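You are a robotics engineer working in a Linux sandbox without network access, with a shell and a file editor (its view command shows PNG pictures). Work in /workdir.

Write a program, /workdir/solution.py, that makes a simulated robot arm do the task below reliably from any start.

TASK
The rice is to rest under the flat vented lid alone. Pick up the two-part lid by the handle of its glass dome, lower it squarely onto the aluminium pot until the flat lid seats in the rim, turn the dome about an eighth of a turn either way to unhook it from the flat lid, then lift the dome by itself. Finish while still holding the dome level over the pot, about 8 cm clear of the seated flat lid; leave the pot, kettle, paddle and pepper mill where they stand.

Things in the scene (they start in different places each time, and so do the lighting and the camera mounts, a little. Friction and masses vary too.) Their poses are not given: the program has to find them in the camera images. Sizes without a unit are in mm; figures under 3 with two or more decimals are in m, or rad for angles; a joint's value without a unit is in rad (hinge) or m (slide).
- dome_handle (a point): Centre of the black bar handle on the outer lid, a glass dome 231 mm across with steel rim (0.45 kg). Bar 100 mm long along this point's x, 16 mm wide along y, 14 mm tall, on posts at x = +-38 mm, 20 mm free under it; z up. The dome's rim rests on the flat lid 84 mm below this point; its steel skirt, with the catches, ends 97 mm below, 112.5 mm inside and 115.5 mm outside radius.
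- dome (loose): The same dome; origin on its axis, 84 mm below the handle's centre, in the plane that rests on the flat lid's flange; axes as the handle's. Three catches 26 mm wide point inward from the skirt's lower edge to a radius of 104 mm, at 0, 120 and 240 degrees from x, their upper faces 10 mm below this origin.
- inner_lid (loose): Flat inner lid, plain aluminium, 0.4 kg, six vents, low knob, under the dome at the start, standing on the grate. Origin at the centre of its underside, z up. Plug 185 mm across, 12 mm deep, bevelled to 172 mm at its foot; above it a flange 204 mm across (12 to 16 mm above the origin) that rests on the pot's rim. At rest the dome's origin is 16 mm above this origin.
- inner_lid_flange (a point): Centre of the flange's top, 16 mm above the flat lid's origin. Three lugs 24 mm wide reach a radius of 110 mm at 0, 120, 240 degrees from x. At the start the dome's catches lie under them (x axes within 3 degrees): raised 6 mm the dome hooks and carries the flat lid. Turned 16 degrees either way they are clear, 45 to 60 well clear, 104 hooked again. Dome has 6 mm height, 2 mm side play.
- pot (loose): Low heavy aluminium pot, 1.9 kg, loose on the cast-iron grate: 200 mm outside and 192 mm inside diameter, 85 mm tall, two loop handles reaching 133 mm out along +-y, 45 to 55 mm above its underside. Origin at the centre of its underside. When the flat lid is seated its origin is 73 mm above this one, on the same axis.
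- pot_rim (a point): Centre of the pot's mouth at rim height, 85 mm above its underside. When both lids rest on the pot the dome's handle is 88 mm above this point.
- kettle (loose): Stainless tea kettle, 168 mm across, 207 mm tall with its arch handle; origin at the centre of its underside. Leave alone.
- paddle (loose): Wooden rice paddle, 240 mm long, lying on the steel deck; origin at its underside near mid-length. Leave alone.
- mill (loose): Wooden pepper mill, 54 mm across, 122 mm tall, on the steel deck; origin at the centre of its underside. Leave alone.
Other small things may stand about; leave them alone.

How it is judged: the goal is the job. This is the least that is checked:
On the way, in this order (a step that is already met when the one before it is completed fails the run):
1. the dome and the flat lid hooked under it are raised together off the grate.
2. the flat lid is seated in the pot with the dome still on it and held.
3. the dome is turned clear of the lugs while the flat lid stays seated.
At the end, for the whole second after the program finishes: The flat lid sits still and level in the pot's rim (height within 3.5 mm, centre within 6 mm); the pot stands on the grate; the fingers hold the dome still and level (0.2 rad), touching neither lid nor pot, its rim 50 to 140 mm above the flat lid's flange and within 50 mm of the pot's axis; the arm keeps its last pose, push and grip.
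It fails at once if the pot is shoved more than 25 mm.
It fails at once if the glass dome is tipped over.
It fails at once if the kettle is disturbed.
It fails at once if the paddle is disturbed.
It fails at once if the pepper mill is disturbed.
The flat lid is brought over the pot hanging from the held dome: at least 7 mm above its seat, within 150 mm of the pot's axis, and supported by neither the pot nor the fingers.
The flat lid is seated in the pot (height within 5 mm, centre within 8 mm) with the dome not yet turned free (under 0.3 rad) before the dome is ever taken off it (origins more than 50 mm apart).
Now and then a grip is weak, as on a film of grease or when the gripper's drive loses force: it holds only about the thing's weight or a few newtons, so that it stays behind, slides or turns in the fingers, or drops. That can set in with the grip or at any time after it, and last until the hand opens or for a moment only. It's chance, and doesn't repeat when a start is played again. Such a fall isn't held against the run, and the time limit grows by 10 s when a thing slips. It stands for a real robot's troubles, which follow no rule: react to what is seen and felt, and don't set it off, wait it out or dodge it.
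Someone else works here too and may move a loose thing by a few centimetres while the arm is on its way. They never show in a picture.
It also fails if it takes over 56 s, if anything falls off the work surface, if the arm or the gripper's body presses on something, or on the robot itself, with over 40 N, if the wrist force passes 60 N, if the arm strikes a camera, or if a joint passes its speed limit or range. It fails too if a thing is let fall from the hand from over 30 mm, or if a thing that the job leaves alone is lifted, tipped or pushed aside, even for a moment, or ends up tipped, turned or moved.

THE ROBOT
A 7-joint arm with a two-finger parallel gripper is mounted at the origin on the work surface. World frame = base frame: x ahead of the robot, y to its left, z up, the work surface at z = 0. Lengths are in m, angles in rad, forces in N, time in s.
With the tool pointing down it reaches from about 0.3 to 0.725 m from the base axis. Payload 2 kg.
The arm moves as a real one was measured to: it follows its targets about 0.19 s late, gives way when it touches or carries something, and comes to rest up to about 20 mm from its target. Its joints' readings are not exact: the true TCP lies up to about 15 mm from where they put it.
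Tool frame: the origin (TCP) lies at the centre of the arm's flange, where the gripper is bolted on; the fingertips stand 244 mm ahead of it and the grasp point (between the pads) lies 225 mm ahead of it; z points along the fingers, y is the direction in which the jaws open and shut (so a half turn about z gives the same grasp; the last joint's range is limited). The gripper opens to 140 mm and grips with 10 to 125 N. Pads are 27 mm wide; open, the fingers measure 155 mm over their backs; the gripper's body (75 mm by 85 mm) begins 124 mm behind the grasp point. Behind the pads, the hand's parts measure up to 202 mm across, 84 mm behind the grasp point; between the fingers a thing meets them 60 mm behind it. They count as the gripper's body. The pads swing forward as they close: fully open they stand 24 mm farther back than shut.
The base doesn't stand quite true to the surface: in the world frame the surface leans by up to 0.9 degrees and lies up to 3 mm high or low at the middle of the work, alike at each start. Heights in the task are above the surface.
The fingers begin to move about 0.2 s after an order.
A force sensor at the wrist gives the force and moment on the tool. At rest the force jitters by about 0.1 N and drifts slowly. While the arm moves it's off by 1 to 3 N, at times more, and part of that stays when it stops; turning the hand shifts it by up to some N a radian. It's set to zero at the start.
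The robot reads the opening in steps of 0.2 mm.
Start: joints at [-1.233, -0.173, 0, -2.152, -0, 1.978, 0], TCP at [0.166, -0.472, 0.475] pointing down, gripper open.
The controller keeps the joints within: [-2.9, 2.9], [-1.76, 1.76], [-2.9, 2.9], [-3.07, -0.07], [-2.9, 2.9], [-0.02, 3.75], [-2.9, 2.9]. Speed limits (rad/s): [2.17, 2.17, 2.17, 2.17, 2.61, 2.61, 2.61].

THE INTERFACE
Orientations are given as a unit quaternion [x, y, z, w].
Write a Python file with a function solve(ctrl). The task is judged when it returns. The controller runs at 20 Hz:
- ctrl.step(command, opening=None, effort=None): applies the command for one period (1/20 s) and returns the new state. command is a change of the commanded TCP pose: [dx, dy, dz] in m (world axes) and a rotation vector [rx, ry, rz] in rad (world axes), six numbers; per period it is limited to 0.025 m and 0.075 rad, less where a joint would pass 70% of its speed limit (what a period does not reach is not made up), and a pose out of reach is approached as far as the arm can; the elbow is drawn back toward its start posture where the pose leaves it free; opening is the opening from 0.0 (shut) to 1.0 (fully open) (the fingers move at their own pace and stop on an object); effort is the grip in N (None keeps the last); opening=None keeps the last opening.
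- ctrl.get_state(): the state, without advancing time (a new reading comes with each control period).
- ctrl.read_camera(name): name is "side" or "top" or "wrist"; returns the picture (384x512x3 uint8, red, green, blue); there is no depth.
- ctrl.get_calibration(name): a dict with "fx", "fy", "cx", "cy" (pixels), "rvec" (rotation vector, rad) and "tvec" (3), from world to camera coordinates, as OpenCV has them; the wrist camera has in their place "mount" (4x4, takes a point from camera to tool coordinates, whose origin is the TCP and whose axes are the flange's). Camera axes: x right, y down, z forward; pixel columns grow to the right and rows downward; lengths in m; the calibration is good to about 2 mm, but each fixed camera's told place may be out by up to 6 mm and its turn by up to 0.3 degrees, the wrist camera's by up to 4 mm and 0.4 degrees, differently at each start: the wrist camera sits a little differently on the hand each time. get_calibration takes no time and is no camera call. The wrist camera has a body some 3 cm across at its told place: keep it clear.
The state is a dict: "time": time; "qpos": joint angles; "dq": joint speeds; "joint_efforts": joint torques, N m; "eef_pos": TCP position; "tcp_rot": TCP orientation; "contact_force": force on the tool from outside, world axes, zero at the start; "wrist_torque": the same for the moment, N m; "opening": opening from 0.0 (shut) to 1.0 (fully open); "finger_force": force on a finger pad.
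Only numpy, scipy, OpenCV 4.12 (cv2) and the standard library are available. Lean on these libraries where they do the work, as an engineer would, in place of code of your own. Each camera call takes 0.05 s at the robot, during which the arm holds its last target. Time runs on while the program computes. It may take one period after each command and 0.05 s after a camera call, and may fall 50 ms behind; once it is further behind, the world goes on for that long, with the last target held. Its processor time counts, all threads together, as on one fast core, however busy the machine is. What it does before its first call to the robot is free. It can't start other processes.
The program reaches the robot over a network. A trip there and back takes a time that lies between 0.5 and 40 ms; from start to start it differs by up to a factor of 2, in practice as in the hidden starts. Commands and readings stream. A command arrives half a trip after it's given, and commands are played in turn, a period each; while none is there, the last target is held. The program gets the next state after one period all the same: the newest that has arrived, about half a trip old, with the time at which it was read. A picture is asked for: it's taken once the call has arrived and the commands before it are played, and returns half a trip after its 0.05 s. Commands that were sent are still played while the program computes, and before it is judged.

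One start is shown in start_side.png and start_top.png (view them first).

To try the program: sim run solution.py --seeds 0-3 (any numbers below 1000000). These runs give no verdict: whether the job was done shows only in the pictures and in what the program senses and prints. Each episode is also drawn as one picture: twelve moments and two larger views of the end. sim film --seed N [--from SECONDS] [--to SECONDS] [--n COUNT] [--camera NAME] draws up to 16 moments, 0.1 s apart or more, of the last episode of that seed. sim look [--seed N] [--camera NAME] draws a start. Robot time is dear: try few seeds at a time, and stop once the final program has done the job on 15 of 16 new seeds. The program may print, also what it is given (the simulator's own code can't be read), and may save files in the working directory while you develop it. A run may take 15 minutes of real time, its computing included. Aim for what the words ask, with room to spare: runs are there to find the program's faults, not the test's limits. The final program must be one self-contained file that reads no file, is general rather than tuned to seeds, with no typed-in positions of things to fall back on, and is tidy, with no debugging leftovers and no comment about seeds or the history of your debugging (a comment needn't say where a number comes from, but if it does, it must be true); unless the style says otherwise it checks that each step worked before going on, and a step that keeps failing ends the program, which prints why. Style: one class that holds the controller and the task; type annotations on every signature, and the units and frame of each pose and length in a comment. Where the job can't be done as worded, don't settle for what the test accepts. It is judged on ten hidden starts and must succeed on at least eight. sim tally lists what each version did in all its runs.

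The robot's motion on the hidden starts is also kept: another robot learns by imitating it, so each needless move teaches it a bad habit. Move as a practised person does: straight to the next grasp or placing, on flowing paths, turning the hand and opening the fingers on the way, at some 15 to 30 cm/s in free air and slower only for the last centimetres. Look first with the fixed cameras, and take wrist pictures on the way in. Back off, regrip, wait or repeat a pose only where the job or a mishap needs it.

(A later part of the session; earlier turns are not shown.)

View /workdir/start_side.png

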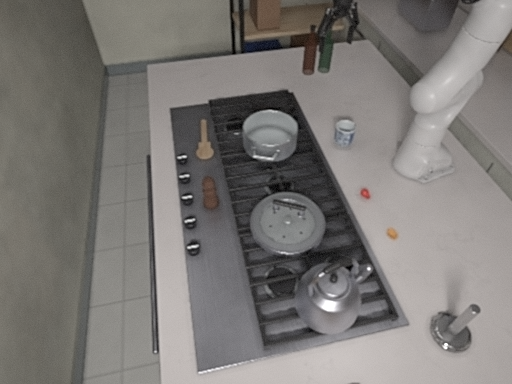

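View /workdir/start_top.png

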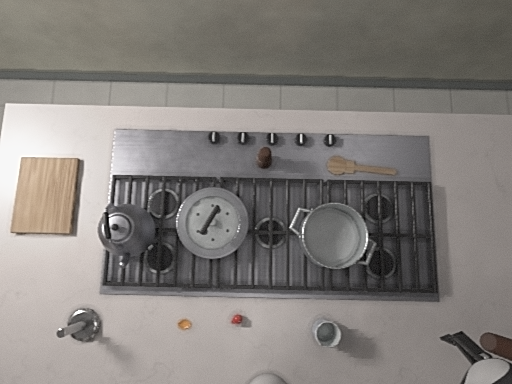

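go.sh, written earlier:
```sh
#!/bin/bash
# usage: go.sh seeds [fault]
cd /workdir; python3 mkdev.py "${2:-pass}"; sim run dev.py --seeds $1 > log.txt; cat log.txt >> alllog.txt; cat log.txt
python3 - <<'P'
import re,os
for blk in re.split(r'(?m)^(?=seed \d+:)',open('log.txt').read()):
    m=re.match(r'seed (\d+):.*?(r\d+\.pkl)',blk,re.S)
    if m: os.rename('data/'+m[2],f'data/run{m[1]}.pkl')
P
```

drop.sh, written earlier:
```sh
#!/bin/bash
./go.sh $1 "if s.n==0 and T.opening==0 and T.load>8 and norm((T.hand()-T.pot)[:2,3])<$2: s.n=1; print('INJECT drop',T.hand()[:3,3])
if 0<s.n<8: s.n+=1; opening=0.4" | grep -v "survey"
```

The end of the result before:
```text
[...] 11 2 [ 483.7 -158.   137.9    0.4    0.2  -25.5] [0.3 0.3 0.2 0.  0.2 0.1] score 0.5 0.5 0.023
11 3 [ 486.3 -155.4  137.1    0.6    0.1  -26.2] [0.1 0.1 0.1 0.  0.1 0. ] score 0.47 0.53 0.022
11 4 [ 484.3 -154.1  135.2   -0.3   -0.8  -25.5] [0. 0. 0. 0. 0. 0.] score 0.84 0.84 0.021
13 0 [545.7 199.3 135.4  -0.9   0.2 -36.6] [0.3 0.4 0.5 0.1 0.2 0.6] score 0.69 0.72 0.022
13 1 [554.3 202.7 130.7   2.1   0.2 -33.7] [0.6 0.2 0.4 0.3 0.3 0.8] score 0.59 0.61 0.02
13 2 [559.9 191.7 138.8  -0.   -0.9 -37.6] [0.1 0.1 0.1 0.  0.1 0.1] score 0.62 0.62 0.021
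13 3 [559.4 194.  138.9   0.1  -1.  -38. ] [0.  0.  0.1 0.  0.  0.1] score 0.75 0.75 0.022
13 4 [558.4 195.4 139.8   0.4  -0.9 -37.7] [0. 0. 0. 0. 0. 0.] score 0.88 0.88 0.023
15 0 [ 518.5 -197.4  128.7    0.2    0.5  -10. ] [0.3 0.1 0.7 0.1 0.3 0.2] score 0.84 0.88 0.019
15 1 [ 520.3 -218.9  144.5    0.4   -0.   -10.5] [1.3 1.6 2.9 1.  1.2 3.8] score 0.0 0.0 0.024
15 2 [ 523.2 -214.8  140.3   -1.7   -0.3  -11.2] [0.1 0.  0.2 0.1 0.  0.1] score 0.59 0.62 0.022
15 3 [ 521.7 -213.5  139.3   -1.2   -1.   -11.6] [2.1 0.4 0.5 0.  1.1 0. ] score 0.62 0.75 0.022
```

```bash
cd /workdir && wc -l solution.py && cat -n solution.py | sed -n 1,460p
```

```bash
cd /workdir && cat -n solution.py | sed -n '461,$p'
```

```bash
cd /workdir && ls; cat go.sh drop.sh mkdev.py offs.py offw.py ed.py; sim tally
```

```text
830 solution.py
     1	"""Seat the two-part lid on the pot, unhook the glass dome and lift it off alone.
     2	
     3	Lengths are in m, angles in rad, forces in N, times in s. A pose is a 4x4 matrix that takes
     4	points from the named frame to the world (robot base) frame, unless its comment says otherwise.
     5	  hand: origin at the grasp point, x along the tool's x, z from the fingertips to the flange
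     6	  dome: origin at the centre of the bar handle, x along the bar, z up (the hand's, in a true grip)
     7	  pot:  origin at the centre of the rim, z up
     8	"""
     9	from __future__ import annotations
    10	
    11	from collections import deque, namedtuple
    12	from typing import Any, Callable, Sequence
    13	
    14	import cv2
    15	import numpy as np
    16	from numpy.linalg import inv, norm, pinv
    17	from scipy.ndimage import gaussian_filter1d, grey_opening, maximum_filter, uniform_filter1d
    18	from scipy.optimize import least_squares
    19	from scipy.signal.windows import tukey
    20	from scipy.spatial.transform import Rotation
    21	
    22	Array = np.ndarray
    23	
    24	# A grey picture; focal and centre in pixels; eye (m, world); to_camera: world -> camera pose.
    25	View = namedtuple("View", "grey focal centre eye to_camera")
    26	# A level outline in its thing's frame (m): points xy at height z, their outward normals, and how
    27	# it shows: the order and sign of the outward derivative of brightness that peaks on it.
    28	Outline = namedtuple("Outline", "xy z normal order sign")
    29	
    30	# The robot.
    31	PERIOD = 0.05                 # s
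    32	EXPOSURE = 0.05               # s from the taking of a picture to the state read after it
    33	LAG_TICKS = 5                 # periods by which the arm trails its target
    34	HAND_IN_TOOL = np.array([[1.0, 0, 0, 0], [0, -1, 0, 0], [0, 0, -1, 0.225], [0, 0, 0, 1]])  # m
    35	STROKE = 0.140                # m between the pads, fully open
    36	OPEN = 0.42                   # share of the stroke with which the bar is approached
    37	GRIP = 80.0                   # N
    38	FAST, SLOW, CREEP = 0.28, 0.10, 0.03  # m/s: in free air, near things, into contact
    39	TURN_RATE = 0.8               # rad/s
    40	BUMP = 13.0                   # N of force, beyond the load, that stops a move
    41	LEVER = 0.31                  # m from the wrist's force sensor to the held dome's rim
    42	GIVE = np.array([0.003, 0.003, 0.002])   # m per N that the hand yields along x, y and z
    43	# Each link's offset (m), length (m) and twist (quarter turns), as modified Denavit-Hartenberg rows.
    44	LINKS = ((0, 0.333, 0), (0, 0, -1), (0, 0.316, 1), (0.0825, 0, 1), (-0.0825, 0.384, -1),
    45	         (0, 0, 1), (0.088, 0, 1))
    46	# A model of how the arm gives way, which matches its recorded moves to about 2 mm.
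    47	JOINT_SPRINGS = np.diag([40.0, 30, 50, 25, 35, 25, 10])      # N m/rad
    48	FLANGE_SPRINGS = np.diag([400.0, 400, 400, 15, 15, 15])      # N/m and N m/rad
    49	FRICTION = np.array([0, 0.85, 0, 0.85, 0.85, 0.7, 0.45])     # N m made up for, by joint
    50	REVERSAL = 0.007              # rad of a joint's travel over which its friction builds up
    51	
    52	# The things, in m.
    53	BAR_WIDTH = 0.016
    54	RIM_RADIUS = 0.1155           # of the dome
    55	RIM_Z = -0.078                # of the dome's widest edge, dome frame
    56	VENT_RADIUS = 0.0557          # of the circle of six vents, which lie 30 degrees off the lugs
    57	VENT_Z = -0.0875              # dome frame, with the dome resting on the flat lid
    58	PLAY = 0.006                  # the dome rises this far before it hooks the flat lid
    59	BAR_OVER_FOOT = 0.100         # handle above the flat lid's underside, at rest
    60	BAR_OVER_POT = 0.088          # handle above the pot's rim, both lids seated
    61	POT_RADIUS = 0.098            # to the middle of the rim
    62	POT_HEIGHT = 0.085
    63	DOME_WEIGHT, LIDS_WEIGHT = 4.4, 8.3   # N
    64	
    65	# The task.
    66	HOVER = 0.055                 # m of the hand above the bar, at which the fingertips clear it
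    67	LOOKOUT = 0.13                # m of the hand above the bar, from which a fallen dome is sought
    68	GRIP_HEIGHT = 0.003           # m of the hand above the bar's centre, to keep off the glass
    69	CLEARANCE = 0.025             # m under the carried lid, above the pot's rim
    70	RISE = 0.088                  # m of the dome's rim above the flange at the end
    71	UNHOOK = np.radians(50)       # turn of the dome on the flat lid
    72	UNHOOKED = np.radians(35)     # least turn at which the dome is lifted
    73	# The dome stands 9 mm too high with a catch on the pot's rim, 12 mm with the flat lid's plug on it.
    74	TRUE_SEAT, LOOSE_SEAT = 0.0048, 0.0075   # m too high that pass, at first and after a second try
    75	SEAT_SHARE = 0.85             # of its weight taken off the hand when a load is down
    76	CLOSE = 0.26                  # m between axes within which the lid may touch the pot's handles
    77	SIGHT = 0.14                  # m beside the pot from which the wrist camera sees it past the lids
    78	SEEN = 0.42                   # share of an outline that must show for the dome to count as seen
    79	VENT_CONTRAST = 0.15          # share by which vents are at least darker than the lid around them
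    80	TRIES = 4                     # at any one step
    81	SLIP = "the dome slips in the fingers"
    82	
    83	
    84	def pose(position: Sequence[float] = (0, 0, 0), rotvec: Sequence[float] = (0, 0, 0)) -> Array:
    85	    """The pose with a position (m) and a rotation vector (rad) in its parent frame."""
    86	    matrix = np.eye(4)
    87	    matrix[:3, :3] = cv2.Rodrigues(np.asarray(rotvec, float))[0]
    88	    matrix[:3, 3] = position
    89	    return matrix
    90	
    91	
    92	def moved(start: Array, change: Sequence[float]) -> Array:
    93	    """A pose shifted by change[:3] (m) and turned on the spot by change[3:] (rad), world axes."""
    94	    end = pose(start[:3, 3] + change[:3], change[3:])
    95	    end[:3, :3] = end[:3, :3] @ start[:3, :3]
    96	    return end
    97	
    98	
    99	def between(start: Array, end: Array) -> Array:
   100	    """The change (m and rad, world axes) with which moved() takes start to end."""
   101	    turn = Rotation.from_matrix(end[:3, :3] @ start[:3, :3].T).as_rotvec()
   102	    return np.r_[end[:3, 3] - start[:3, 3], turn]
   103	
   104	
   105	def raised(start: Array, height: float) -> Array:
   106	    """A pose shifted by height (m) along the world's z."""
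   107	    return pose((0, 0, height)) @ start
   108	
   109	
   110	def apply(frame: Array, points: Array) -> Array:
   111	    """Points (m) given in a frame, in that frame's parent."""
   112	    return points @ frame[:3, :3].T + frame[:3, 3]
   113	
   114	
   115	def yaw(frame: Array) -> float:
   116	    """The heading (rad) of a frame's x axis about its parent's z."""
   117	    return float(np.arctan2(frame[1, 0], frame[0, 0]))
   118	
   119	
   120	def tilt(frame: Array) -> float:
   121	    """The angle (rad) between a frame's z axis and its parent's."""
   122	    return float(np.arccos(np.clip(frame[2, 2], -1, 1)))
   123	
   124	
   125	def wrapped(angle: float, period: float) -> float:
   126	    """The angle (rad) nearest zero that differs from the given one by whole periods."""
   127	    return (angle + period / 2) % period - period / 2
   128	
   129	
   130	def jacobian(joints: Array, point: Array) -> Array:
   131	    """How a point of the hand (m, world) moves and turns (m and rad, world axes) per joint rad."""
   132	    frame, columns = np.eye(4), []
   133	    for (offset, length, twist), angle in zip(LINKS, joints):
   134	        frame = (frame @ pose((offset, 0, 0), (twist * np.pi / 2, 0, 0))
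   135	                 @ pose((0, 0, length), (0, 0, angle)))
   136	        columns.append(np.r_[np.cross(frame[:3, 2], point - frame[:3, 3]), frame[:3, 2]])
   137	    return np.array(columns).T
   138	
   139	
   140	def circle(count: int) -> Array:
   141	    """Evenly spread unit vectors in a plane."""
   142	    angles = np.linspace(0, 2 * np.pi, count, endpoint=False)
   143	    return np.c_[np.cos(angles), np.sin(angles)]
   144	
   145	
   146	def bar_outline() -> Outline:
   147	    """The straight parts of the handle's outline (m, dome frame); its edges are rounded."""
   148	    side = np.c_[np.linspace(-0.042, 0.042, 12), np.full(12, 0.0078)]
   149	    end = np.c_[np.full(4, 0.05), np.linspace(-0.003, 0.003, 4)]
   150	    normal = np.repeat([[0, 1], [1, 0]], [12, 4], axis=0)
   151	    return Outline(np.r_[side, end, -side, -end], 0.0, np.r_[normal, -normal], 1, 1)
   152	
   153	
   154	DOME_RIM = Outline(RIM_RADIUS * circle(96), RIM_Z, circle(96), 1, -1)
   155	DOME_BAR = bar_outline()
   156	POT_RIM = Outline(POT_RADIUS * circle(96), 0.0, circle(96), 2, -1)
   157	
   158	
   159	def project(view: View, points: Array) -> Array:
   160	    """The pixels at which points (m, world) show."""
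   161	    local = apply(view.to_camera, points)
   162	    return local[..., :2] / local[..., 2:] * view.focal + view.centre
   163	
   164	
   165	def brightness(view: View, pixels: Array) -> Array:
   166	    """The grey values at a two-dimensional array of pixels."""
   167	    return cv2.remap(view.grey, pixels.astype(np.float32), None, cv2.INTER_LINEAR,
   168	                     borderMode=cv2.BORDER_REPLICATE)
   169	
   170	
   171	def unhidden(view: View, points: Array, dome: Array | None) -> Array:
   172	    """Which points (m, world) are not behind the dome, if its pose is given."""
   173	    if dome is None:
   174	        return np.ones(points.shape[:-1], bool)
   175	    eye = apply(inv(dome), view.eye)
   176	    rays = apply(inv(dome), points) - eye
   177	    hits = eye[:2] + rays[..., :2] * (RIM_Z - eye[2]) / rays[..., 2:]
   178	    return norm(hits, axis=-1) > RIM_RADIUS + 0.006
   179	
   180	
   181	def find_rings(view: View, guess: Array, outline: Outline, span: float, count: int = 1,
   182	               cover: Array | None = None) -> list[tuple[float, Array]]:
   183	    """Slide a pose up to span (m) in its xy plane to the count places where its round outline
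   184	    shows best. Returns their scores and poses. cover: the pose of a dome that is in the way."""
   185	    cell = 0.004 if outline.order == 1 else 0.003  # m
   186	    radius = norm(outline.xy[0])
   187	    half = int(radius / cell) + 3
   188	    reach = half + int(span / cell)
   189	    axis = np.arange(-reach, reach + 1) * cell
   190	    grid = axis + 1j * axis[:, None]
   191	    points = apply(guess, np.dstack([grid.real, grid.imag, np.full(grid.shape, outline.z)]))
   192	    plan = np.log(brightness(view, project(view, points)) + 10)
   193	    slope = (cv2.Sobel(plan, -1, 1, 0) + 1j * cv2.Sobel(plan, -1, 0, 1)) / 8
   194	    offset = grid[reach - half:reach + half + 1, reach - half:reach + half + 1]
   195	    band = np.exp(-((abs(offset) - radius) / 0.004) ** 2)
   196	    # Brightness should slope toward the centre. A line slopes both ways: squaring makes them one.
   197	    seen = (slope / (abs(slope) + 0.03)) ** outline.order * unhidden(view, points, cover)
   198	    ring = np.exp(1j * outline.order * np.angle(-offset)) * band / band.sum()
   199	    scores = cv2.matchTemplate(*(np.dstack([z.real, z.imag]).astype(np.float32)
   200	                                 for z in (seen, ring)), cv2.TM_CCORR)
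   201	    peaks = np.argwhere(scores == maximum_filter(scores, 7))
   202	    best = peaks[np.argsort(-scores[tuple(peaks.T)])[:count]]
   203	    return [(scores[row, column], guess @ pose((axis[column + half], axis[row + half], 0)))
   204	            for row, column in best]
   205	
   206	
   207	def find_dome(view: View, guess: Array, rises: Sequence[float], span: float) -> Array:
   208	    """The dome pose whose rim shows best within span (m) of a guess raised by any of rises (m)."""
   209	    rings = [find_rings(view, raised(guess, rise), DOME_RIM, span)[0] for rise in rises]
   210	    return max(rings, key=lambda found: found[0])[1]
   211	
   212	
   213	def find_bar(view: View, dome: Array, lean: float) -> Array:
   214	    """Bring a dome pose onto the dark bar, keeping its rim in place: turn it by at most a quarter
   215	    turn, and tip it sideways by at most lean (rad)."""
   216	    cell, flank = 0.002, 7  # m; cells from the bar's middle to the bright ground beside it
   217	    spare = round(lean * -RIM_Z / cell)
   218	    angles = np.radians(np.arange(-90, 90, 3))
   219	    along = np.c_[np.cos(angles), np.sin(angles), 0 * angles][:, None, None]
   220	    sides = np.arange(-flank - spare, flank + spare + 1) * cell
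   221	    points = (along * np.linspace(-0.045, 0.045, 16)[:, None]
   222	              + np.cross([0, 0, 1], along) * sides[:, None, None])
   223	    grey = brightness(view, project(view, apply(dome, points.reshape(-1, 16, 3))))
   224	    grey = uniform_filter1d(grey.reshape(points.shape[:3]), 5, axis=1)
   225	    beside = np.minimum(grey[:, :-2 * flank], grey[:, 2 * flank:])
   226	    contrast = (beside - grey[:, flank:-flank]).clip(0).mean(axis=2)
   227	    turn, side = np.unravel_index(contrast.argmax(), contrast.shape)
   228	    return (dome @ pose((0, 0, RIM_Z), (0, 0, angles[turn]))
   229	            @ pose(rotvec=(sides[flank + side] / RIM_Z, 0, 0)) @ pose((0, 0, -RIM_Z)))
   230	
   231	
   232	def find_edges(view: View, outline: Outline, guess: Array, reach: float,
   233	               cover: Array | None) -> tuple[Array, Array, Array]:
   234	    """Look for an outline within reach (pixels) of where a pose puts it. Returns the outline's
   235	    points that were found (m, thing's frame), their pixels, and its normals in the picture."""
   236	    points = np.c_[outline.xy, np.full(len(outline.xy), outline.z)]
   237	    pixels = project(view, apply(guess, points))
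   238	    ahead = np.cross([0, 0, 0.001], np.c_[outline.normal, np.zeros(len(points))])
   239	    tangents = project(view, apply(guess, points + ahead)) - pixels
   240	    normals = tangents[:, ::-1] * [-1, 1] / norm(tangents, axis=1, keepdims=True)
   241	    steps = np.arange(-reach - 4, reach + 4.1, 0.5)
   242	    profiles = brightness(view, pixels[:, None] + steps[:, None] * normals[:, None])
   243	    if outline.sign > 0:
   244	        profiles = grey_opening(profiles, size=(1, 9))  # takes the glints off a dark thing
   245	    response = outline.sign * gaussian_filter1d(profiles, 0.3 + 1.1 * outline.order,
   246	                                                order=outline.order)
   247	    best = response[:, 8:-8].argmax(axis=1) + 8
   248	    before, peak, after = (response[np.arange(len(best)), best + k] for k in (-1, 0, 1))
   249	    shift = steps[best] + 0.25 * (before - after) / np.minimum(before - 2 * peak + after, -1e-9)
   250	    inside = ((pixels > 3) & (pixels < np.array(view.grey.shape[::-1]) - 4)).all(axis=1)
   251	    found = (inside & (peak > np.maximum(before, after)) & (peak > 0.5)
   252	             & unhidden(view, apply(guess, points), cover))
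   253	    return points[found], (pixels + shift[:, None] * normals)[found], normals[found]
   254	
   255	
   256	def fit(view: View, outlines: Sequence[Outline], guess: Array, slack: Sequence[float],
   257	        cover: Array | None = None) -> tuple[Array, list[float]]:
   258	    """Fit a pose to a thing's outlines. slack: how far off the guess may be (m and rad, world
   259	    axes). Returns the pose and the share of each outline that lies on an edge in the picture."""
   260	    def misses(change: Array) -> list[Array]:
   261	        trial = moved(guess, change * slack)
   262	        return [((project(view, apply(trial, points)) - pixels) * normals).sum(axis=1)
   263	                for points, pixels, normals in edges]
   264	
   265	    def residuals(change: Array) -> Array:
   266	        # Cauchy's loss on the edges alone, so that the pull toward the guess stays quadratic.
   267	        miss = np.concatenate(misses(change)) / scale
   268	        return np.r_[scale * np.sign(miss) * np.sqrt(np.log1p(miss ** 2)), change]
   269	
   270	    change = np.zeros(6)
   271	    for reach, scale in ((8, 2.0), (4, 1.0), (2.5, 0.5)):  # pixels
   272	        edges = [find_edges(view, o, moved(guess, change * slack), reach, cover) for o in outlines]
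   273	        change = least_squares(residuals, change, max_nfev=8, ftol=1e-3).x
   274	    shares = [np.sum(abs(m) < 0.7) / len(o.xy) for m, o in zip(misses(change), outlines)]
   275	    return moved(guess, change * slack), shares
   276	
   277	
   278	def fit_dome(view: View, guess: Array, lean: float) -> tuple[Array, float, float]:
   279	    """Fit a loose dome near a guessed pose, whose tilt may be out by lean (rad). Returns the pose
   280	    and the shares of rim and bar that are seen. If the bar is hidden, the heading is kept."""
   281	    centre = pose((0, 0, RIM_Z))
   282	    rim, (rim_share,) = fit(view, (DOME_RIM._replace(z=0.0),), guess @ centre,
   283	                            (0.01, 0.01, 0.02, lean / 6, lean / 6, 0))
   284	    by_rim = rim @ inv(centre)
   285	    dome, shares = fit(view, (DOME_RIM, DOME_BAR), find_bar(view, by_rim, min(2 * lean, 0.2)),
   286	                       (0.01, 0.01, 0.02, lean, lean, 0.1))
   287	    return (dome, *shares) if min(shares) > SEEN else (by_rim, rim_share, 0.0)
   288	
   289	
   290	def find_vents(view: View, flat: Array) -> tuple[float, float]:
   291	    """Look for the flat lid's vents; flat is the pose that a dome resting on it would have.
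   292	    Returns their contrast and the lugs' angle from that pose's x (rad, modulo 60 degrees)."""
   293	    shifts = 0.0025 * (np.indices((5, 5)).reshape(2, -1).T - 2)  # m
   294	    spot = np.r_[0.002 * circle(4), 0.008 * circle(8)]  # m: in a vent, then around it
   295	    xy = (shifts[:, None, None] + VENT_RADIUS * circle(180)[:, None] + spot).reshape(-1, 12, 2)
   296	    points = apply(flat, np.dstack([xy, np.full(xy.shape[:2], VENT_Z)]))
   297	    grey = brightness(view, project(view, points)) + 1
   298	    dots = 1 - grey[:, :4].mean(axis=1) / np.sort(grey[:, 4:])[:, 1]
   299	    # The hand and the bar may hide up to three of the six.
   300	    score = np.sort(dots.reshape(len(shifts), 6, 30), axis=1)[:, -3].max(axis=0)
   301	    plateau = (score - 0.8 * score.max()).clip(0)
   302	    x, y = plateau @ circle(30)
   303	    return float(score.max()), wrapped(np.arctan2(y, x) / 6 - np.pi / 6, np.pi / 3)
   304	
   305	
   306	class LidTask:
   307	    """Holds the controller and carries out the task. A step returns False after a mishap."""
   308	
   309	    def __init__(self, ctrl: Any) -> None:
   310	        self.ctrl = ctrl
   311	        self.state = ctrl.get_state()
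   312	        self.goal = self.hand()             # hand pose at which the moves under way will end
   313	        self.plan = np.zeros((0, 6))        # each coming period's offset from goal (m, rad, world)
   314	        self.trail = deque([self.goal] * (LAG_TICKS + 1), LAG_TICKS + 1)  # hand poses asked for
   315	        self.trim = np.zeros(6)             # makes up for the arm's offset (m, rad, world)
   316	        self.sent = self.goal @ inv(HAND_IN_TOOL)   # tool pose last commanded
   317	        self.speed = 0.0                    # m/s of the hand
   318	        self.opening = OPEN
   319	        # "track": steer out position errors; "hold": don't, as the hand may be in contact;
   320	        # "float": yield until the hand feels nothing but the weight given by load.
   321	        self.mode = "track"
   322	        self.load = 0.0                     # N that the arm is to bear
   323	        self.borne = 0.0                    # N that it is braced for; follows load smoothly
   324	        self.rubbing = np.zeros(7)          # share of each joint's friction to make up for, signed
   325	        self.readings = deque([np.zeros(6)], 4)  # the last forces and moments (N, N m, world)
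   326	        self.tare = np.zeros(6)             # what the empty hand reads
   327	        self.dome = np.eye(4)               # dome pose, as last seen
   328	        self.pot = np.eye(4)                # pot pose, as last seen
   329	        self.stand: Array | None = None     # m, world: the handle where the lid was first gripped
   330	        self.in_hand = np.eye(4)            # dome pose in the hand frame
   331	        self.gripped = np.eye(4)            # the same, when the fingers closed
   332	        self.lugs: float | None = None      # rad, world: a lug's heading, once the lid is seated
   333	        self.trouble = ""                   # the last mishap
   334	
   335	    def mishap(self, what: str) -> bool:
   336	        """Report what went wrong and drop the moves under way. Returns False."""
   337	        print(f"{self.state['time']:.1f} s: {what}.")
   338	        self.trouble = what
   339	        self.halt()
   340	        return False
   341	
   342	    # Sensing
   343	
   344	    def hand(self) -> Array:
   345	        """The hand pose according to the joints."""
   346	        rotvec = Rotation.from_quat(self.state["tcp_rot"]).as_rotvec()
   347	        return pose(self.state["eef_pos"], rotvec) @ HAND_IN_TOOL
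   348	
   349	    def felt(self, periods: int = 1) -> Array:
   350	        """The force and moment on the hand (N, N m, world), averaged over the last periods."""
   351	        return np.mean(list(self.readings)[-periods:], axis=0) - self.tare
   352	
   353	    def push(self) -> Array:
   354	        """The force (N, world) on the held dome's rim, beyond the load. Sideways, the moment
   355	        tells it more truly than the force reading does."""
   356	        _, _, up, about_x, about_y, _ = self.felt(2)
   357	        return np.array([-about_y / LEVER, about_x / LEVER, up + self.load])
   358	
   359	    def holding(self) -> bool:
   360	        """Whether the fingers are closed on something about as wide as the bar."""
   361	        return self.opening == 0 and 0.5 < self.state["opening"] * STROKE / BAR_WIDTH < 1.6
   362	
   363	    def slipped(self) -> bool:
   364	        """Whether the dome has slid or swung in the fingers since they closed."""
   365	        return self.gripped[2, 3] - self.in_hand[2, 3] > 0.004 or tilt(self.in_hand) > 0.07
   366	
   367	    def seat(self) -> Array:
   368	        """Where the handle is (m, world) when both lids rest on the pot."""
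   369	        return self.pot[:3, 3] + (0, 0, BAR_OVER_POT)
   370	
   371	    def over_pot(self) -> Array:
   372	        """Where the handle is (m, world) when the hanging lids just clear the pot."""
   373	        return self.pot[:3, 3] + (0, 0, BAR_OVER_FOOT + PLAY + CLEARANCE)
   374	
   375	    def aside(self) -> float:
   376	        """How far (m) from the dome's axis the hand is headed."""
   377	        return float(norm((inv(self.dome) @ self.goal)[:2, 3]))
   378	
   379	    def seated(self, tolerance: float) -> bool:
   380	        """Whether the dome was last seen level and at most tolerance (m) above its seat."""
   381	        miss = self.dome[:3, 3] - self.seat()
   382	        return norm(miss[:2]) < 0.015 and -0.008 < miss[2] < tolerance and tilt(self.dome) < 0.06
   383	
   384	    def look(self, camera: str) -> tuple[View, Array]:
   385	        """Take a picture. Returns it and the hand pose at the moment it was taken."""
   386	        self.state = self.ctrl.get_state()
   387	        start, before = self.state["time"], self.hand()
   388	        image = self.ctrl.read_camera(camera)
   389	        self.state = self.ctrl.get_state()
   390	        took = max(self.state["time"] - start, EXPOSURE)
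   391	        self.trail.extend([self.trail[-1]] * round(took / PERIOD))
   392	        hand = moved(before, (1 - EXPOSURE / took) * between(before, self.hand()))
   393	        told = self.ctrl.get_calibration(camera)
   394	        place = (hand @ inv(HAND_IN_TOOL) @ told["mount"] if camera == "wrist"
   395	                 else inv(pose(told["tvec"], told["rvec"])))
   396	        grey = cv2.cvtColor(image, cv2.COLOR_RGB2GRAY).astype(np.float32)
   397	        return View(grey, np.array([told["fx"], told["fy"]]), np.array([told["cx"], told["cy"]]),
   398	                    place[:3, 3], inv(place)), hand
   399	
   400	    def survey(self) -> None:
   401	        """Find the dome and the pot from above, trying heights for the grate they stand on."""
   402	        def whole_reach(height: float) -> Array:
   403	            return pose((0.5, 0, height))
   404	
   405	        for _ in range(TRIES):
   406	            view, _ = self.look("top")
   407	            guess = find_dome(view, whole_reach(BAR_OVER_FOOT), (0.01, 0.035, 0.06), 0.35)
   408	            dome, dome_share, _ = fit_dome(view, find_bar(view, guess, 0.03), 0.01)
   409	            self.dome = pose(dome[:3, 3], (0, 0, yaw(dome)))
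   410	            rim_height = dome[2, 3] - BAR_OVER_FOOT + POT_HEIGHT
   411	            (_, guess), = find_rings(view, whole_reach(rim_height), POT_RIM, 0.35, cover=dome)
   412	            self.pot, (share,) = fit(view, (POT_RIM,), guess, (0.01, 0.01, 0.01, 0, 0, 0))
   413	            self.note("survey", self.dome, dome_share, self.pot, share)  # DBG
   414	            if min(dome_share, share) > SEEN:
   415	                return
   416	        raise RuntimeError("the top camera does not show both the lid and the pot")
   417	
   418	    def see_dome(self, need_bar: bool = False) -> bool:
   419	        """Update the pose of the loose dome with the wrist camera; False if it is not seen."""
   420	        view, _ = self.look("wrist")
   421	        dome, rim, bar = fit_dome(view, find_dome(view, self.dome, (-0.014, 0, 0.014), 0.07), 0.03)
   422	        self.note("dome", dome, rim, bar)  # DBG
   423	        seen = (bar if need_bar else rim) > SEEN
   424	        if seen:
   425	            self.dome = dome
   426	        return seen
   427	
   428	    def search_dome(self) -> tuple[Array, float, float]:
   429	        """Look ahead of the hand for a fallen dome, lying or leaning on the pot. Returns its pose
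   430	        and the shares of rim and bar that are seen."""
   431	        def clear_of_pot(dome: Array) -> bool:
   432	            centre = apply(inv(self.pot) @ dome, np.array([0, 0, RIM_Z]))
   433	            return norm(centre[:2]) > POT_RADIUS or centre[2] > -0.02
   434	
   435	        view, hand = self.look("wrist")
   436	        ahead = apply(hand, np.array([0, 0, RIM_Z - LOOKOUT]))
   437	        x, y = (self.stand - self.pot[:3, 3])[:2]
   438	        away = np.arctan2(x, -y)  # rad: heading of the axis that tips the dome away from the pot
   439	        slight = [np.zeros(2), *(0.2 * circle(8))]  # rad, about the world's x and y
   440	        steep = [angle * np.array([np.cos(away + k), np.sin(away + k)])
   441	                 for angle in (0.4, 0.6, 0.8, 0.95) for k in (-0.6, -0.3, 0, 0.3, 0.6)]
   442	        found = [(self.dome, 0.0, 0.0)]
   443	        for leans in (slight, [*steep, *(0.4 * circle(10))]):
   444	            rings = [find_rings(view, pose(ahead, (*lean, 0))
   445	                                @ pose((0, 0, shift - RIM_Z), (0, 0, yaw(self.dome))),
   446	                                DOME_RIM, 0.14)[0]
   447	                     for lean in leans for shift in np.arange(-0.08, 0.09, 0.02)]
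   448	            guesses = [guess for _, guess in sorted(rings, key=lambda ring: -ring[0])]
   449	            fits = [fit_dome(view, guess, 0.15) for guess in filter(clear_of_pot, guesses[:12])]
   450	            found += [each for each in fits if clear_of_pot(each[0])]
   451	            best = max(found, key=lambda each: each[1] + each[2])
   452	            if best[2] > SEEN:
   453	                break
   454	        self.note("search", *best)  # DBG
   455	        return best
   456	
   457	    def see_load(self) -> View | None:
   458	        """Update how the dome sits in the hand. Returns the picture, or None if it is not there."""
   459	        view, hand = self.look("wrist")
   460	        if not self.holding():
```

```text
   461	            return None
   462	        for swing in (0, 0.12, -0.12, 0.24, -0.24):  # rad, about the line between the pads
   463	            dome, shares = fit(view, (DOME_RIM, DOME_BAR),
   464	                               hand @ pose(rotvec=(0, swing, 0)) @ self.in_hand,
   465	                               (0.005, 0.005, 0.01, 0.03, 0.03, 0.02))
   466	            self.note("in hand", inv(hand) @ dome, shares, find_vents(view, raised(dome, -PLAY / 2)))  # DBG
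   467	            if shares[0] > SEEN:
   468	                self.dome, self.in_hand = dome, inv(hand) @ dome
   469	                return view
   470	        return None
   471	
   472	    def see_pot(self, view: View) -> bool:
   473	        """Update the pot's place from a wrist picture, past the held dome; False if not seen."""
   474	        slack = (0.01, 0.01, 0.01, 0.01, 0.01, 0)
   475	        pot, (share,) = max((fit(view, (POT_RIM,), guess, slack, self.dome) for _, guess
   476	                             in find_rings(view, self.pot, POT_RIM, 0.07, 3, self.dome)),
   477	                            key=lambda found: found[1])
   478	        self.note("pot", pot, share)  # DBG
   479	        if share > 0.22:
   480	            self.pot[:2, 3] = pot[:2, 3]
   481	        return share > 0.22
   482	
   483	    def turn_to_see(self, toward: Array) -> float:
   484	        """The least turn (rad, about z) after which the fingers' links don't hide a pot that lies
   485	        in the direction toward (world): it must lie beside the hand, a little on the camera's side."""
   486	        bearing = wrapped(np.arctan2(toward[1], toward[0]) - yaw(self.goal), 2 * np.pi)
   487	        return -np.sign(bearing) * max(0.0, np.radians(100) - abs(bearing))
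   488	
   489	    def note(self, *what: Any) -> None:  # DBG
   490	        with np.printoptions(precision=1, suppress=True):  # DBG
   491	            print(f"{self.state['time']:.2f}", *[np.r_[w[:3, 3] * 1e3, np.degrees(Rotation.from_matrix(w[:3, :3]).as_euler('xyz'))] if getattr(w, 'shape', 0) == (4, 4) else w if isinstance(w, str) else np.round(w, 2).tolist() for w in what])  # DBG
   492	
   493	    # Moving
   494	
   495	    def head_for(self, goal: Array, speed: float, ramp: float) -> None:
   496	        """Add a smooth stroke to the moves under way so that they end at a hand pose. It reaches
   497	        at most speed (m/s), and takes ramp (s) to speed up and as long to slow down."""
   498	        change = between(goal, self.goal)
   499	        cruise = max(norm(change[:3]) / speed, norm(change[3:]) / TURN_RATE)
   500	        count = int(np.ceil((cruise + ramp) / PERIOD))
   501	        rates = tukey(count + 2, min(1.0, 2 * ramp / (cruise + ramp)))[1:-1]
   502	        plan = np.zeros((max(count, len(self.plan)), 6))
   503	        plan[:count] = np.outer(1 - np.cumsum(rates) / rates.sum(), change)
   504	        plan[:len(self.plan)] += self.plan
   505	        self.goal, self.plan = goal, plan
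   506	
   507	    def carry_to(self, position: Array, speed: float, ramp: float, turn: float = 0.0) -> None:
   508	        """Head for the hand pose that holds the dome level, with its handle at a position
   509	        (m, world), turning it by turn (rad, about z) on the way."""
   510	        heading = yaw(self.goal @ self.in_hand) + turn
   511	        self.head_for(pose(position, (0, 0, heading)) @ inv(self.in_hand), speed, ramp)
   512	
   513	    def halt(self) -> None:
   514	        """Drop the moves under way."""
   515	        self.goal, self.plan = self.trail[-1], self.plan[:0]
   516	
   517	    def to_go(self, axes: int = 3) -> float:
   518	        """How far (m) the moves under way still have to go, in space or (axes=2) in plan."""
   519	        return float(norm(self.plan[0, :axes])) if len(self.plan) else 0.0
   520	
   521	    def off_goal(self, axes: int = 3) -> float:
   522	        """How far (m) the hand is from the end of the moves, in space or (axes=2) in plan."""
   523	        return float(norm(self.hand()[:axes, 3] - self.goal[:axes, 3]))
   524	
   525	    def brace(self) -> Array:
   526	        """The lead (m and rad, world axes) that makes up for the load and the joints' friction."""
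   527	        at_hand = jacobian(self.state["qpos"], self.hand()[:3, 3])
   528	        at_flange = jacobian(self.state["qpos"], self.state["eef_pos"])
   529	        travel = pinv(at_hand) @ between(self.trail[-2], self.trail[-1])
   530	        self.rubbing = (self.rubbing + travel / REVERSAL).clip(-1, 1)
   531	        self.borne += 0.25 * (self.load - self.borne)
   532	        springs = JOINT_SPRINGS + at_flange.T @ FLANGE_SPRINGS @ at_flange
   533	        return at_hand @ inv(springs) @ (self.rubbing * FRICTION + self.borne * at_hand[2])
   534	
   535	    def tick(self) -> None:
   536	        """Play one period of the moves under way."""
   537	        target = moved(self.goal, self.plan[0]) if len(self.plan) else self.goal
   538	        self.trail.append(target)
   539	        self.plan = self.plan[1:]
   540	        if self.mode == "float":
   541	            self.trim[:3] += 0.12 * self.push().clip(-2, 2) * GIVE
   542	        elif self.mode == "track":
   543	            # The lag is not exact, so the error is only trusted as the arm slows down.
   544	            pace = between(self.trail[0], target) / (LAG_TICKS * PERIOD)
   545	            doubt = (norm(pace[:2]) / 0.08) ** 2 + (norm(pace[3:]) / 0.3) ** 2
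   546	            doubt += (pace[2] / np.array([0.2, 0.2, 0.03, 0.08, 0.08, 0.08])) ** 2
   547	            error = between(self.hand(), self.trail[0]) / (1 + doubt)
   548	            self.trim += 0.08 * error
   549	        limit = np.repeat([0.03, 0.06], 3)  # m, rad
   550	        self.trim = self.trim.clip(-limit, limit)
   551	        target = moved(target, self.trim + self.brace())
   552	        command = between(self.sent, target @ inv(HAND_IN_TOOL))
   553	        command /= max(1.0, norm(command[:3]) / 0.024, norm(command[3:]) / 0.07)
   554	        self.sent = moved(self.sent, command)
   555	        start, before = self.state["time"], self.hand()[:3, 3]
   556	        self.state = self.ctrl.step(command, opening=self.opening, effort=GRIP)
   557	        if self.state["time"] > start:
   558	            self.speed = norm(self.hand()[:3, 3] - before) / (self.state["time"] - start)
   559	        self.readings.append(np.r_[self.state["contact_force"], self.state["wrist_torque"]])
   560	
   561	    def play(self, done: Callable[[], bool] = lambda: False, patience: float = 0.0) -> bool:
   562	        """Play the moves under way until done(), or until patience (s) after their end.
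   563	        Stops and returns False if the hand loses the bar or bumps into something."""
   564	        for _ in range(len(self.plan) + round(patience / PERIOD)):
   565	            if done():
   566	                break
   567	            self.tick()
   568	            if self.opening == 0 and not self.holding():
   569	                return self.mishap("the bar is out of the grip")
   570	            if norm(self.felt()[:3]) > BUMP + self.borne:
   571	                self.mishap("the hand met something")
   572	                self.head_for(self.hand(), FAST, 0.1)
   573	                return False
   574	        return True
   575	
   576	    def lower_onto(self, rest: Array, weight: float) -> bool:
   577	        """Lower a load of the given weight (N) until it is borne from below; rest is where its
   578	        handle should then be (m, world). False after a mishap or if nothing is there."""
   579	        def hanging_over() -> bool:
   580	            height = (self.hand() @ self.in_hand)[2, 3] - rest[2]
   581	            return self.to_go() < 0.003 and self.off_goal(2) < 0.012 and height > 0.020
   582	
   583	        def borne_from_below() -> bool:
   584	            support = self.felt()[2] - hanging
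   585	            if support > 2.0:
   586	                self.mode = "hold"
   587	            if self.mode == "hold":
   588	                self.load = float(np.clip(weight - support, 0, weight))
   589	            return support > SEAT_SHARE * weight
   590	
   591	        self.load, self.mode = weight, "track"
   592	        self.carry_to(rest + (0, 0, 0.022), SLOW, 0.35)
   593	        if not self.play(hanging_over, 1.5):
   594	            return False
   595	        hanging = self.felt(4)[2]
   596	        self.note("hanging", self.felt(4), self.hand() @ self.in_hand)  # DBG
   597	        self.carry_to(rest - (0, 0, 0.025), CREEP, 0.15)
   598	        if not self.play(borne_from_below, 0.5):
   599	            return False
   600	        if not borne_from_below():
   601	            return self.mishap("nothing bears the lid")
   602	        self.halt()
   603	        self.head_for(raised(self.goal, self.hand()[2, 3] - self.goal[2, 3] - 0.002), SLOW, 0.1)
   604	        self.load = 0.0
   605	        return self.play(lambda: self.speed < 0.005, 0.5)
   606	
   607	    # The steps
   608	
   609	    def grasp(self) -> bool:
   610	        """Reach for the bar, looking at it on the way in, and close the fingers on it."""
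   611	        def above(height: float) -> Array:
   612	            return self.dome @ pose((0, 0, height))
   613	
   614	        if self.aside() > 0.012:
   615	            clear = above(HOVER)
   616	            self.head_for(raised(clear, max(0, self.goal[2, 3] - clear[2, 3])), FAST, 0.6)
   617	            if not self.play(lambda: self.to_go(2) < 0.09):
   618	                return False
   619	            seen = self.see_dome()
   620	            self.head_for(above(HOVER), 2 * SLOW, 0.4)
   621	            if not self.play(lambda: self.to_go() < 0.015):
   622	                return False
   623	            if not (self.see_dome() or seen):
   624	                return self.mishap("the dome is not under the hand")
   625	            self.head_for(above(HOVER), 2 * SLOW, 0.25)
   626	            if not self.play(lambda: self.to_go(2) < 0.010):
   627	                return False
   628	        self.head_for(above(GRIP_HEIGHT), SLOW, 0.35)
   629	        if not self.play(lambda: self.to_go() < 0.008):
   630	            return False
   631	        if not self.see_dome() or self.aside() > 0.018:
   632	            return self.mishap("the bar is not between the fingers")
   633	        self.head_for(above(GRIP_HEIGHT), SLOW, 0.2)
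   634	        if not self.play(lambda: self.to_go() < 0.001 and self.off_goal() < 0.006, 1.0):
   635	            return False
   636	        if self.off_goal() > 0.012:
   637	            return self.mishap("the hand does not get down to the bar")
   638	        self.tare = self.tare + self.felt(4)
   639	        self.opening = 0.0
   640	        for _ in range(round(1.0 / PERIOD)):
   641	            self.tick()
   642	            if self.state["opening"] * STROKE < 2 * BAR_WIDTH:
   643	                self.mode = "hold"
   644	            if self.state["finger_force"] > GRIP / 2:
   645	                break
   646	        along, _, depth = (inv(self.hand()) @ self.dome)[:3, 3]
   647	        self.in_hand = self.gripped = pose((along, 0, depth))
   648	        self.note("closed", self.state["opening"] * STROKE * 1e3, self.state["finger_force"], self.in_hand)  # DBG
   649	        if not self.holding() or self.state["finger_force"] < GRIP / 2:
   650	            return self.mishap("the fingers have no firm hold of the bar")
   651	        return True
   652	
   653	    def carry(self) -> bool:
   654	        """Lift both lids and bring them over the pot, looking at the pot on the way."""
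   655	        start = self.dome
   656	        if self.stand is None:
   657	            # The pot stands on the same grate as the lid, which gives its height best.
   658	            self.stand = start[:3, 3]
   659	            self.pot[2, 3] = start[2, 3] - BAR_OVER_FOOT + POT_HEIGHT
   660	        apart = norm(start[:2, 3] - self.pot[:2, 3])
   661	        top = max(self.over_pot()[2], start[2, 3] + 0.03 + RIM_RADIUS * np.sin(tilt(start)))
   662	        self.load = LIDS_WEIGHT
   663	        self.carry_to(np.r_[start[:2, 3], top], 2 * SLOW, 0.5)
   664	        if not self.play(lambda: self.to_go() < 0.4 * (top - start[2, 3])):
   665	            return False
   666	        self.mode = "track"
   667	        view = self.see_load()
   668	        if view is None or self.slipped():
   669	            return self.mishap(SLIP)
   670	        if find_vents(view, raised(self.dome, -PLAY))[0] < VENT_CONTRAST:
   671	            return self.mishap("the flat lid does not hang from the dome")
   672	        if apart < CLOSE and not self.play():
   673	            return False
   674	        back = (self.stand - self.over_pot()) * (1, 1, 0)
   675	        if apart > SIGHT + 0.02:
   676	            self.carry_to(self.over_pot(), FAST, 0.6, self.turn_to_see(self.over_pot() - start[:3, 3]))
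   677	            came = self.play(lambda: self.off_goal(2) < SIGHT + 0.01)
   678	        else:
   679	            # The lids hide the pot: look from the side they came from.
   680	            lookout = self.over_pot() + back / norm(back) * SIGHT
   681	            self.carry_to(lookout, FAST, 0.4, self.turn_to_see(-back))
   682	            came = self.play(patience=0.2)
   683	        if not came:
   684	            return False
   685	        view = self.see_load()
   686	        if view is None:
   687	            return self.mishap(SLIP)
   688	        if not self.see_pot(view):
   689	            return self.mishap("the pot is not to be seen")
   690	        self.carry_to(self.over_pot(), 2 * SLOW, 0.5)
   691	        return self.play(lambda: self.to_go(2) < 0.012)
   692	
   693	    def place(self) -> bool:
   694	        """Seat the lids in the pot, unless the flat lid is there already."""
   695	        if self.lugs is not None:
   696	            return True
   697	        if not (self.seated(TRUE_SEAT) or self.carry() and self.lower_onto(self.seat(), LIDS_WEIGHT)):
   698	            return False
   699	        for attempt in range(TRIES + 1):
   700	            view = self.see_load()
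   701	            if view is None:
   702	                return self.mishap(SLIP)
   703	            self.note("seat", self.dome, (self.dome[:3, 3] - self.seat()) * 1e3, self.felt(2))  # DBG
   704	            if self.seated(LOOSE_SEAT if attempt else TRUE_SEAT):
   705	                self.lugs = yaw(self.dome) + find_vents(view, self.dome)[1]
   706	                return not self.slipped() or self.mishap(SLIP)
   707	            if attempt == TRIES:
   708	                break
   709	            self.mishap("the lid stands on the pot's rim")
   710	            if attempt % 2 == 0 and self.seated(0.010):
   711	                # Likely a catch is on the rim; it comes off if the dome shifts toward its side.
   712	                side = self.push()[:2]
   713	                self.pot[:2, 3] += 0.002 * side / max(norm(side), 0.5)
   714	            elif not self.carry():
   715	                return False
   716	            if not self.lower_onto(self.seat(), LIDS_WEIGHT):
   717	                return False
   718	        raise RuntimeError("the flat lid does not go into the pot")
   719	
   720	    def unhook(self) -> bool:
   721	        """Turn the dome about its own axis until its catches are well clear of the lugs."""
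   722	        for _ in range(TRIES):
   723	            turned = wrapped(yaw(self.dome) - self.lugs, 2 * np.pi / 3)
   724	            self.note("turned", np.degrees(turned))  # DBG
   725	            if abs(turned) > UNHOOKED:
   726	                return True
   727	            # Go on the way it is turned, or else toward the middle of the last joint's range.
   728	            way = np.sign(turned if abs(turned) > 0.2 else self.state["qpos"][6]) or 1.0
   729	            # Bearing most of the dome's weight keeps it from dragging the flat lid along.
   730	            self.load, self.mode = 0.8 * DOME_WEIGHT, "float"
   731	            end = self.goal @ self.in_hand @ pose(rotvec=(0, 0, way * UNHOOK - turned))
   732	            self.head_for(end @ inv(self.in_hand), SLOW, 0.45)
   733	            went = self.play(patience=0.05)
   734	            self.mode = "hold"
   735	            if not went:
   736	                return False
   737	            view = self.see_load()
   738	            if view is None:
   739	                return self.mishap(SLIP)
   740	            # The vents show whether the flat lid was dragged along, which can only be this way.
   741	            contrast, angle = find_vents(view, self.dome)
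   742	            if contrast > VENT_CONTRAST:
   743	                likely = self.lugs + way * np.radians(20)
   744	                self.lugs = likely + wrapped(yaw(self.dome) + angle - likely, np.pi / 3)
   745	            if self.slipped():
   746	                return self.mishap(SLIP)
   747	        raise RuntimeError("the dome does not turn on the flat lid")
   748	
   749	    def lift_dome(self) -> bool:
   750	        """Lift the dome alone, bring it to rest over the pot, and check what was left below."""
   751	        below = self.dome
   752	        self.load = DOME_WEIGHT
   753	        self.carry_to(below[:3, 3] + (0, 0, RISE), 1.5 * SLOW, 0.5)
   754	        self.mode = "track"
   755	        if not self.play():
   756	            return False
   757	        self.mode = "hold"
   758	        if not self.play(lambda: self.speed < 0.008, 1.0):
   759	            return False
   760	        view = self.see_load()
   761	        if view is None or self.slipped() or not self.holding():
   762	            return self.mishap(SLIP)
   763	        left, carried = find_vents(view, below)[0], find_vents(view, raised(self.dome, -PLAY))[0]
   764	        self.note("end", self.dome, self.felt(4), left, carried)  # DBG
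   765	        if carried > max(left, VENT_CONTRAST):
   766	            self.lugs = None
   767	            return self.mishap("the flat lid came up with the dome")
   768	        if left < VENT_CONTRAST:
   769	            raise RuntimeError("the flat lid is not seen where it was seated")
   770	        return True
   771	
   772	    def set_down(self) -> None:
   773	        """Put what hangs in the hand on the pot, if it is over it, or else back where it stood."""
   774	        here = (self.goal @ self.in_hand)[:3, 3]
   775	        rest = self.seat() if norm(here[:2] - self.seat()[:2]) < 0.04 else self.stand
   776	        far = norm(here[:2] - rest[:2]) > 0.04
   777	        if not far and here[2] - rest[2] < 0.010:
   778	            return
   779	        self.mode = "track"
   780	        if far:
   781	            height = max(here[2], self.over_pot()[2])
   782	            self.carry_to(np.r_[here[:2], height], 2 * SLOW, 0.4)
   783	            self.play(lambda: self.to_go() < 0.01)
   784	            self.carry_to(np.r_[rest[:2], height], FAST, 0.5)
   785	            self.play(lambda: self.to_go() < 0.012 or not self.holding())
   786	        weight = LIDS_WEIGHT if self.lugs is None else DOME_WEIGHT
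   787	        if self.holding() and not self.lower_onto(rest, weight) and self.holding():
   788	            raise RuntimeError(f"the lid cannot be set down, as {self.trouble}")
   789	        self.dome = self.hand() @ self.in_hand
   790	
   791	    def let_go(self) -> None:
   792	        """After a mishap: set down what is still held, open the hand and find the dome again."""
   793	        if self.holding() and self.load > 0:
   794	            self.set_down()
   795	        self.opening, self.load, self.mode = OPEN, 0.0, "hold"
   796	        self.play(lambda: self.state["opening"] > 0.9 * OPEN, 1.0)
   797	        self.mode = "track"
   798	        if self.see_dome(need_bar=True) and self.aside() < 0.012:
   799	            return
   800	        height = max(self.goal[2, 3], self.seat()[2] + 0.085)
   801	        lookout = pose((*self.goal[:2, 3], height), (0, 0, yaw(self.goal)))
   802	        for _ in range(TRIES):
   803	            self.head_for(lookout, 2 * SLOW, 0.4)
   804	            self.play(patience=0.3)
   805	            dome, rim, bar = self.search_dome()
   806	            if bar > SEEN:
   807	                self.dome = dome
   808	                return
   809	            # From the side the bar is lost against the grate, so face the dome and look again.
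   810	            lookout = dome @ pose((0, 0, LOOKOUT)) if rim > SEEN else raised(lookout, 0.02)
   811	        raise RuntimeError("the dome is not to be seen")
   812	
   813	    def run(self) -> None:
   814	        """Do the task, taking hold afresh after a mishap."""
   815	        self.survey()
   816	        for attempt in range(TRIES + 1):
   817	            if attempt:
   818	                self.let_go()
   819	            if self.grasp() and self.place() and self.unhook() and self.lift_dome():
   820	                print("The flat lid is in the pot and the dome is held over it.")
   821	                return
   822	        raise RuntimeError(f"time and again {self.trouble}")
   823	
   824	
   825	def solve(ctrl: Any) -> None:
   826	    """Entry point."""
   827	    try:
   828	        LidTask(ctrl).run()
   829	    except RuntimeError as reason:
   830	        print(f"Giving up: {reason}.")
```

```text
alllog.txt
arm.py
armx.npy
b1.py
b2.py
b3.py
b4.py
bench.py
data
dev.py
drop.sh
ed.py
explore.py
go.sh
grab.py
ident.py
log.txt
m.png
mkdev.py
offl.py
offp.py
offs.py
offw.py
ov.py
pics
pics.py
plot.py
proto.py
proto2.py
side.py
solution.py
start_side.png
start_top.png
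summ.py
t1.py
t2.py
t3.py
t4.py
t5.py
t6.py
t7.py
vis.py
#!/bin/bash
# usage: go.sh seeds [fault]
cd /workdir; python3 mkdev.py "${2:-pass}"; sim run dev.py --seeds $1 > log.txt; cat log.txt >> alllog.txt; cat log.txt
python3 - <<'P'
import re,os
for blk in re.split(r'(?m)^(?=seed \d+:)',open('log.txt').read()):
    m=re.match(r'seed (\d+):.*?(r\d+\.pkl)',blk,re.S)
    if m: os.rename('data/'+m[2],f'data/run{m[1]}.pkl')
P
#!/bin/bash
./go.sh $1 "if s.n==0 and T.opening==0 and T.load>8 and norm((T.hand()-T.pot)[:2,3])<$2: s.n=1; print('INJECT drop',T.hand()[:3,3])
if 0<s.n<8: s.n+=1; opening=0.4" | grep -v "survey"
# builds dev.py = solution.py + a recorder (and optional injected fault)
import sys,os
fault=sys.argv[1] if len(sys.argv)>1 else 'pass'
src=open('solution.py').read()
src+='''
import pickle,time as _t
SIDE=%s
class Rec:
    def __init__(s,c): s.c=c; s.log=[]; s.pics=[]; s.task=None; s.n=0; s.k=0
    def get_state(s): return s.c.get_state()
    def get_calibration(s,n): return s.c.get_calibration(n)
    def read_camera(s,n):
        a=s.c.get_state(); im=s.c.read_camera(n); s.pics.append(dict(n=n,im=im,a=a,b=s.c.get_state())); return im
    def step(s,cmd,opening=None,effort=None):
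        T=s.task
        FAULT
        st=s.c.step(cmd,opening=opening,effort=effort); s.log.append(dict(st,ref=T.trail[-1],trim=T.trim,op=opening,cmd=cmd)); return st
def solve(ctrl):
    r=Rec(ctrl); r.task=LidTask(r)
    if SIDE:
        r.read_camera('side'); n0=r.task.note
        def note(*w):
            n0(*w)
            if w[0] in ('seat','end'): r.read_camera('side')
        r.task.note=note
    try: r.task.run()
    except RuntimeError as e: print("Giving up:",e)
    finally:
        name=f'r{_t.time_ns()}.pkl'; print(name)
        pickle.dump(dict(log=r.log,pics=r.pics,cal={n:ctrl.get_calibration(n) for n in ('top','side','wrist')}),open('/workdir/data/'+name,'wb'))
'''.replace('%s',str('SIDE' in os.environ)).replace('FAULT',fault.replace('\n','\n        '))
open('dev.py','w').write(src)
from offw import *
def task(s,i):
    d=pickle.load(open(f'data/run{s}.pkl','rb'))
    class F:
        def get_state(s): return d['pics'][0]['a']
        def read_camera(s,n): return d['pics'][0]['im']
        def get_calibration(s,n): return d['cal'][n]
    T=S.LidTask(F()); n=T.note; T.note=lambda *a:None; T.survey(); T.note=n; T.pot[:3,3]+=(.008,-.012,.013); T.stand=T.dome[:3,3]+(0,0,.008)
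    T.look=lambda c:view(d['pics'][i],d['cal']); return T
if __name__=='__main__':
  for s,i in eval(sys.argv[1]):
    T=task(s,i); t=time.process_time(); T.search_dome(); print(time.process_time()-t)
import pickle,sys,time,numpy as np,solution as S,cv2
from scipy.spatial.transform import Rotation as R
np.set_printoptions(precision=1,suppress=True,linewidth=200)
def H(s): return S.pose(s['eef_pos'],R.from_quat(s['tcp_rot']).as_rotvec())@S.HAND_IN_TOOL
def view(p,cal):
    a,b=p['a'],p['b']; h=S.moved(H(a),(1-.05/(b['time']-a['time']))*S.between(H(a),H(b))); c=cal[p['n']]
    pl=h@S.inv(S.HAND_IN_TOOL)@c['mount'] if p['n']=='wrist' else S.inv(S.pose(c['tvec'],c['rvec']))
    return S.View(cv2.cvtColor(p['im'],cv2.COLOR_RGB2GRAY).astype('f4'),np.array([c['fx'],c['fy']]),np.array([c['cx'],c['cy']]),pl[:3,3],S.inv(pl)),h
def six(m): return np.r_[m[:3,3]*1e3,np.degrees(R.from_matrix(m[:3,:3]).as_euler('xyz'))]
if __name__=='__main__':
  rng=np.random.default_rng(0)
  for s in eval(sys.argv[1]):
    d=pickle.load(open(f'data/run{s}.pkl','rb'))
    tc=next(l for l in d['log'] if l['finger_force']>30); g0=H(tc); g0=S.pose(g0[:3,3],(0,0,S.yaw(g0)))
    for i,p in enumerate(d['pics']):
        if p['b']['time']>tc['time']: break
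        v,h=view(p,d['cal']); O=[];Q=[];t=time.process_time()
        for k in range(12):
            g=S.moved(g0,rng.normal(size=6)*[.015,.015,.008,.01,.01,.05])
            m,_,sc=S.fit_dome(v,S.find_dome(v,g,(-.014,0,.014),.07),.03); O.append(six(m));Q.append(sc)
        print(s,i,np.median(O,0),np.abs(O-np.median(O,0)).max(0),'score',round(min(Q),2),round(np.median(Q),2),round((time.process_time()-t)/12,3))
def edit(pairs,f='solution.py'):
    s=open(f).read()
    for a,b in pairs:
        assert s.count(a)==1,(s.count(a),a)
        s=s.replace(a,b)
    open(f,'w').write(s)
version 1, grab.py: 2 runs, on seeds 0-1; peak wrist force 0 N, highest fall 0 mm, largest shift of a thing to be left alone 0 mm
version 2, grab.py: 12 runs, on seeds 0-11; peak wrist force 0 N, highest fall 0 mm, largest shift of a thing to be left alone 0 mm
version 3, explore.py: 1 runs, on seeds 0; peak wrist force 2 N, highest fall 0 mm, largest shift of a thing to be left alone 0 mm
version 4, dev.py: 1 runs, on seeds 0; peak wrist force 10 N, highest fall 0 mm, largest shift of a thing to be left alone 0 mm
version 5, dev.py: 3 runs, on seeds 1-3; peak wrist force 11 N, highest fall 8 mm, largest shift of a thing to be left alone 2 mm
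version 6, dev.py: 3 runs, on seeds 1,4-5; peak wrist force 10 N, highest fall 7 mm, largest shift of a thing to be left alone 0 mm
version 7, dev.py: 6 runs, on seeds 5-10; peak wrist force 11 N, highest fall 2 mm, largest shift of a thing to be left alone 0 mm
version 8, dev.py: 4 runs, on seeds 7,10-12; peak wrist force 10 N, highest fall 8 mm, largest shift of a thing to be left alone 0 mm
version 9, dev.py: 4 runs, on seeds 10-13; peak wrist force 10 N, highest fall 11 mm, largest shift of a thing to be left alone 0 mm
version 10, dev.py: 1 runs, on seeds 14; peak wrist force 9 N, highest fall 13 mm, largest shift of a thing to be left alone 1 mm
version 11, dev.py: 1 runs, on seeds 15; peak wrist force 10 N, highest fall 16 mm, largest shift of a thing to be left alone 0 mm
The program as it stands hasn't run.
```

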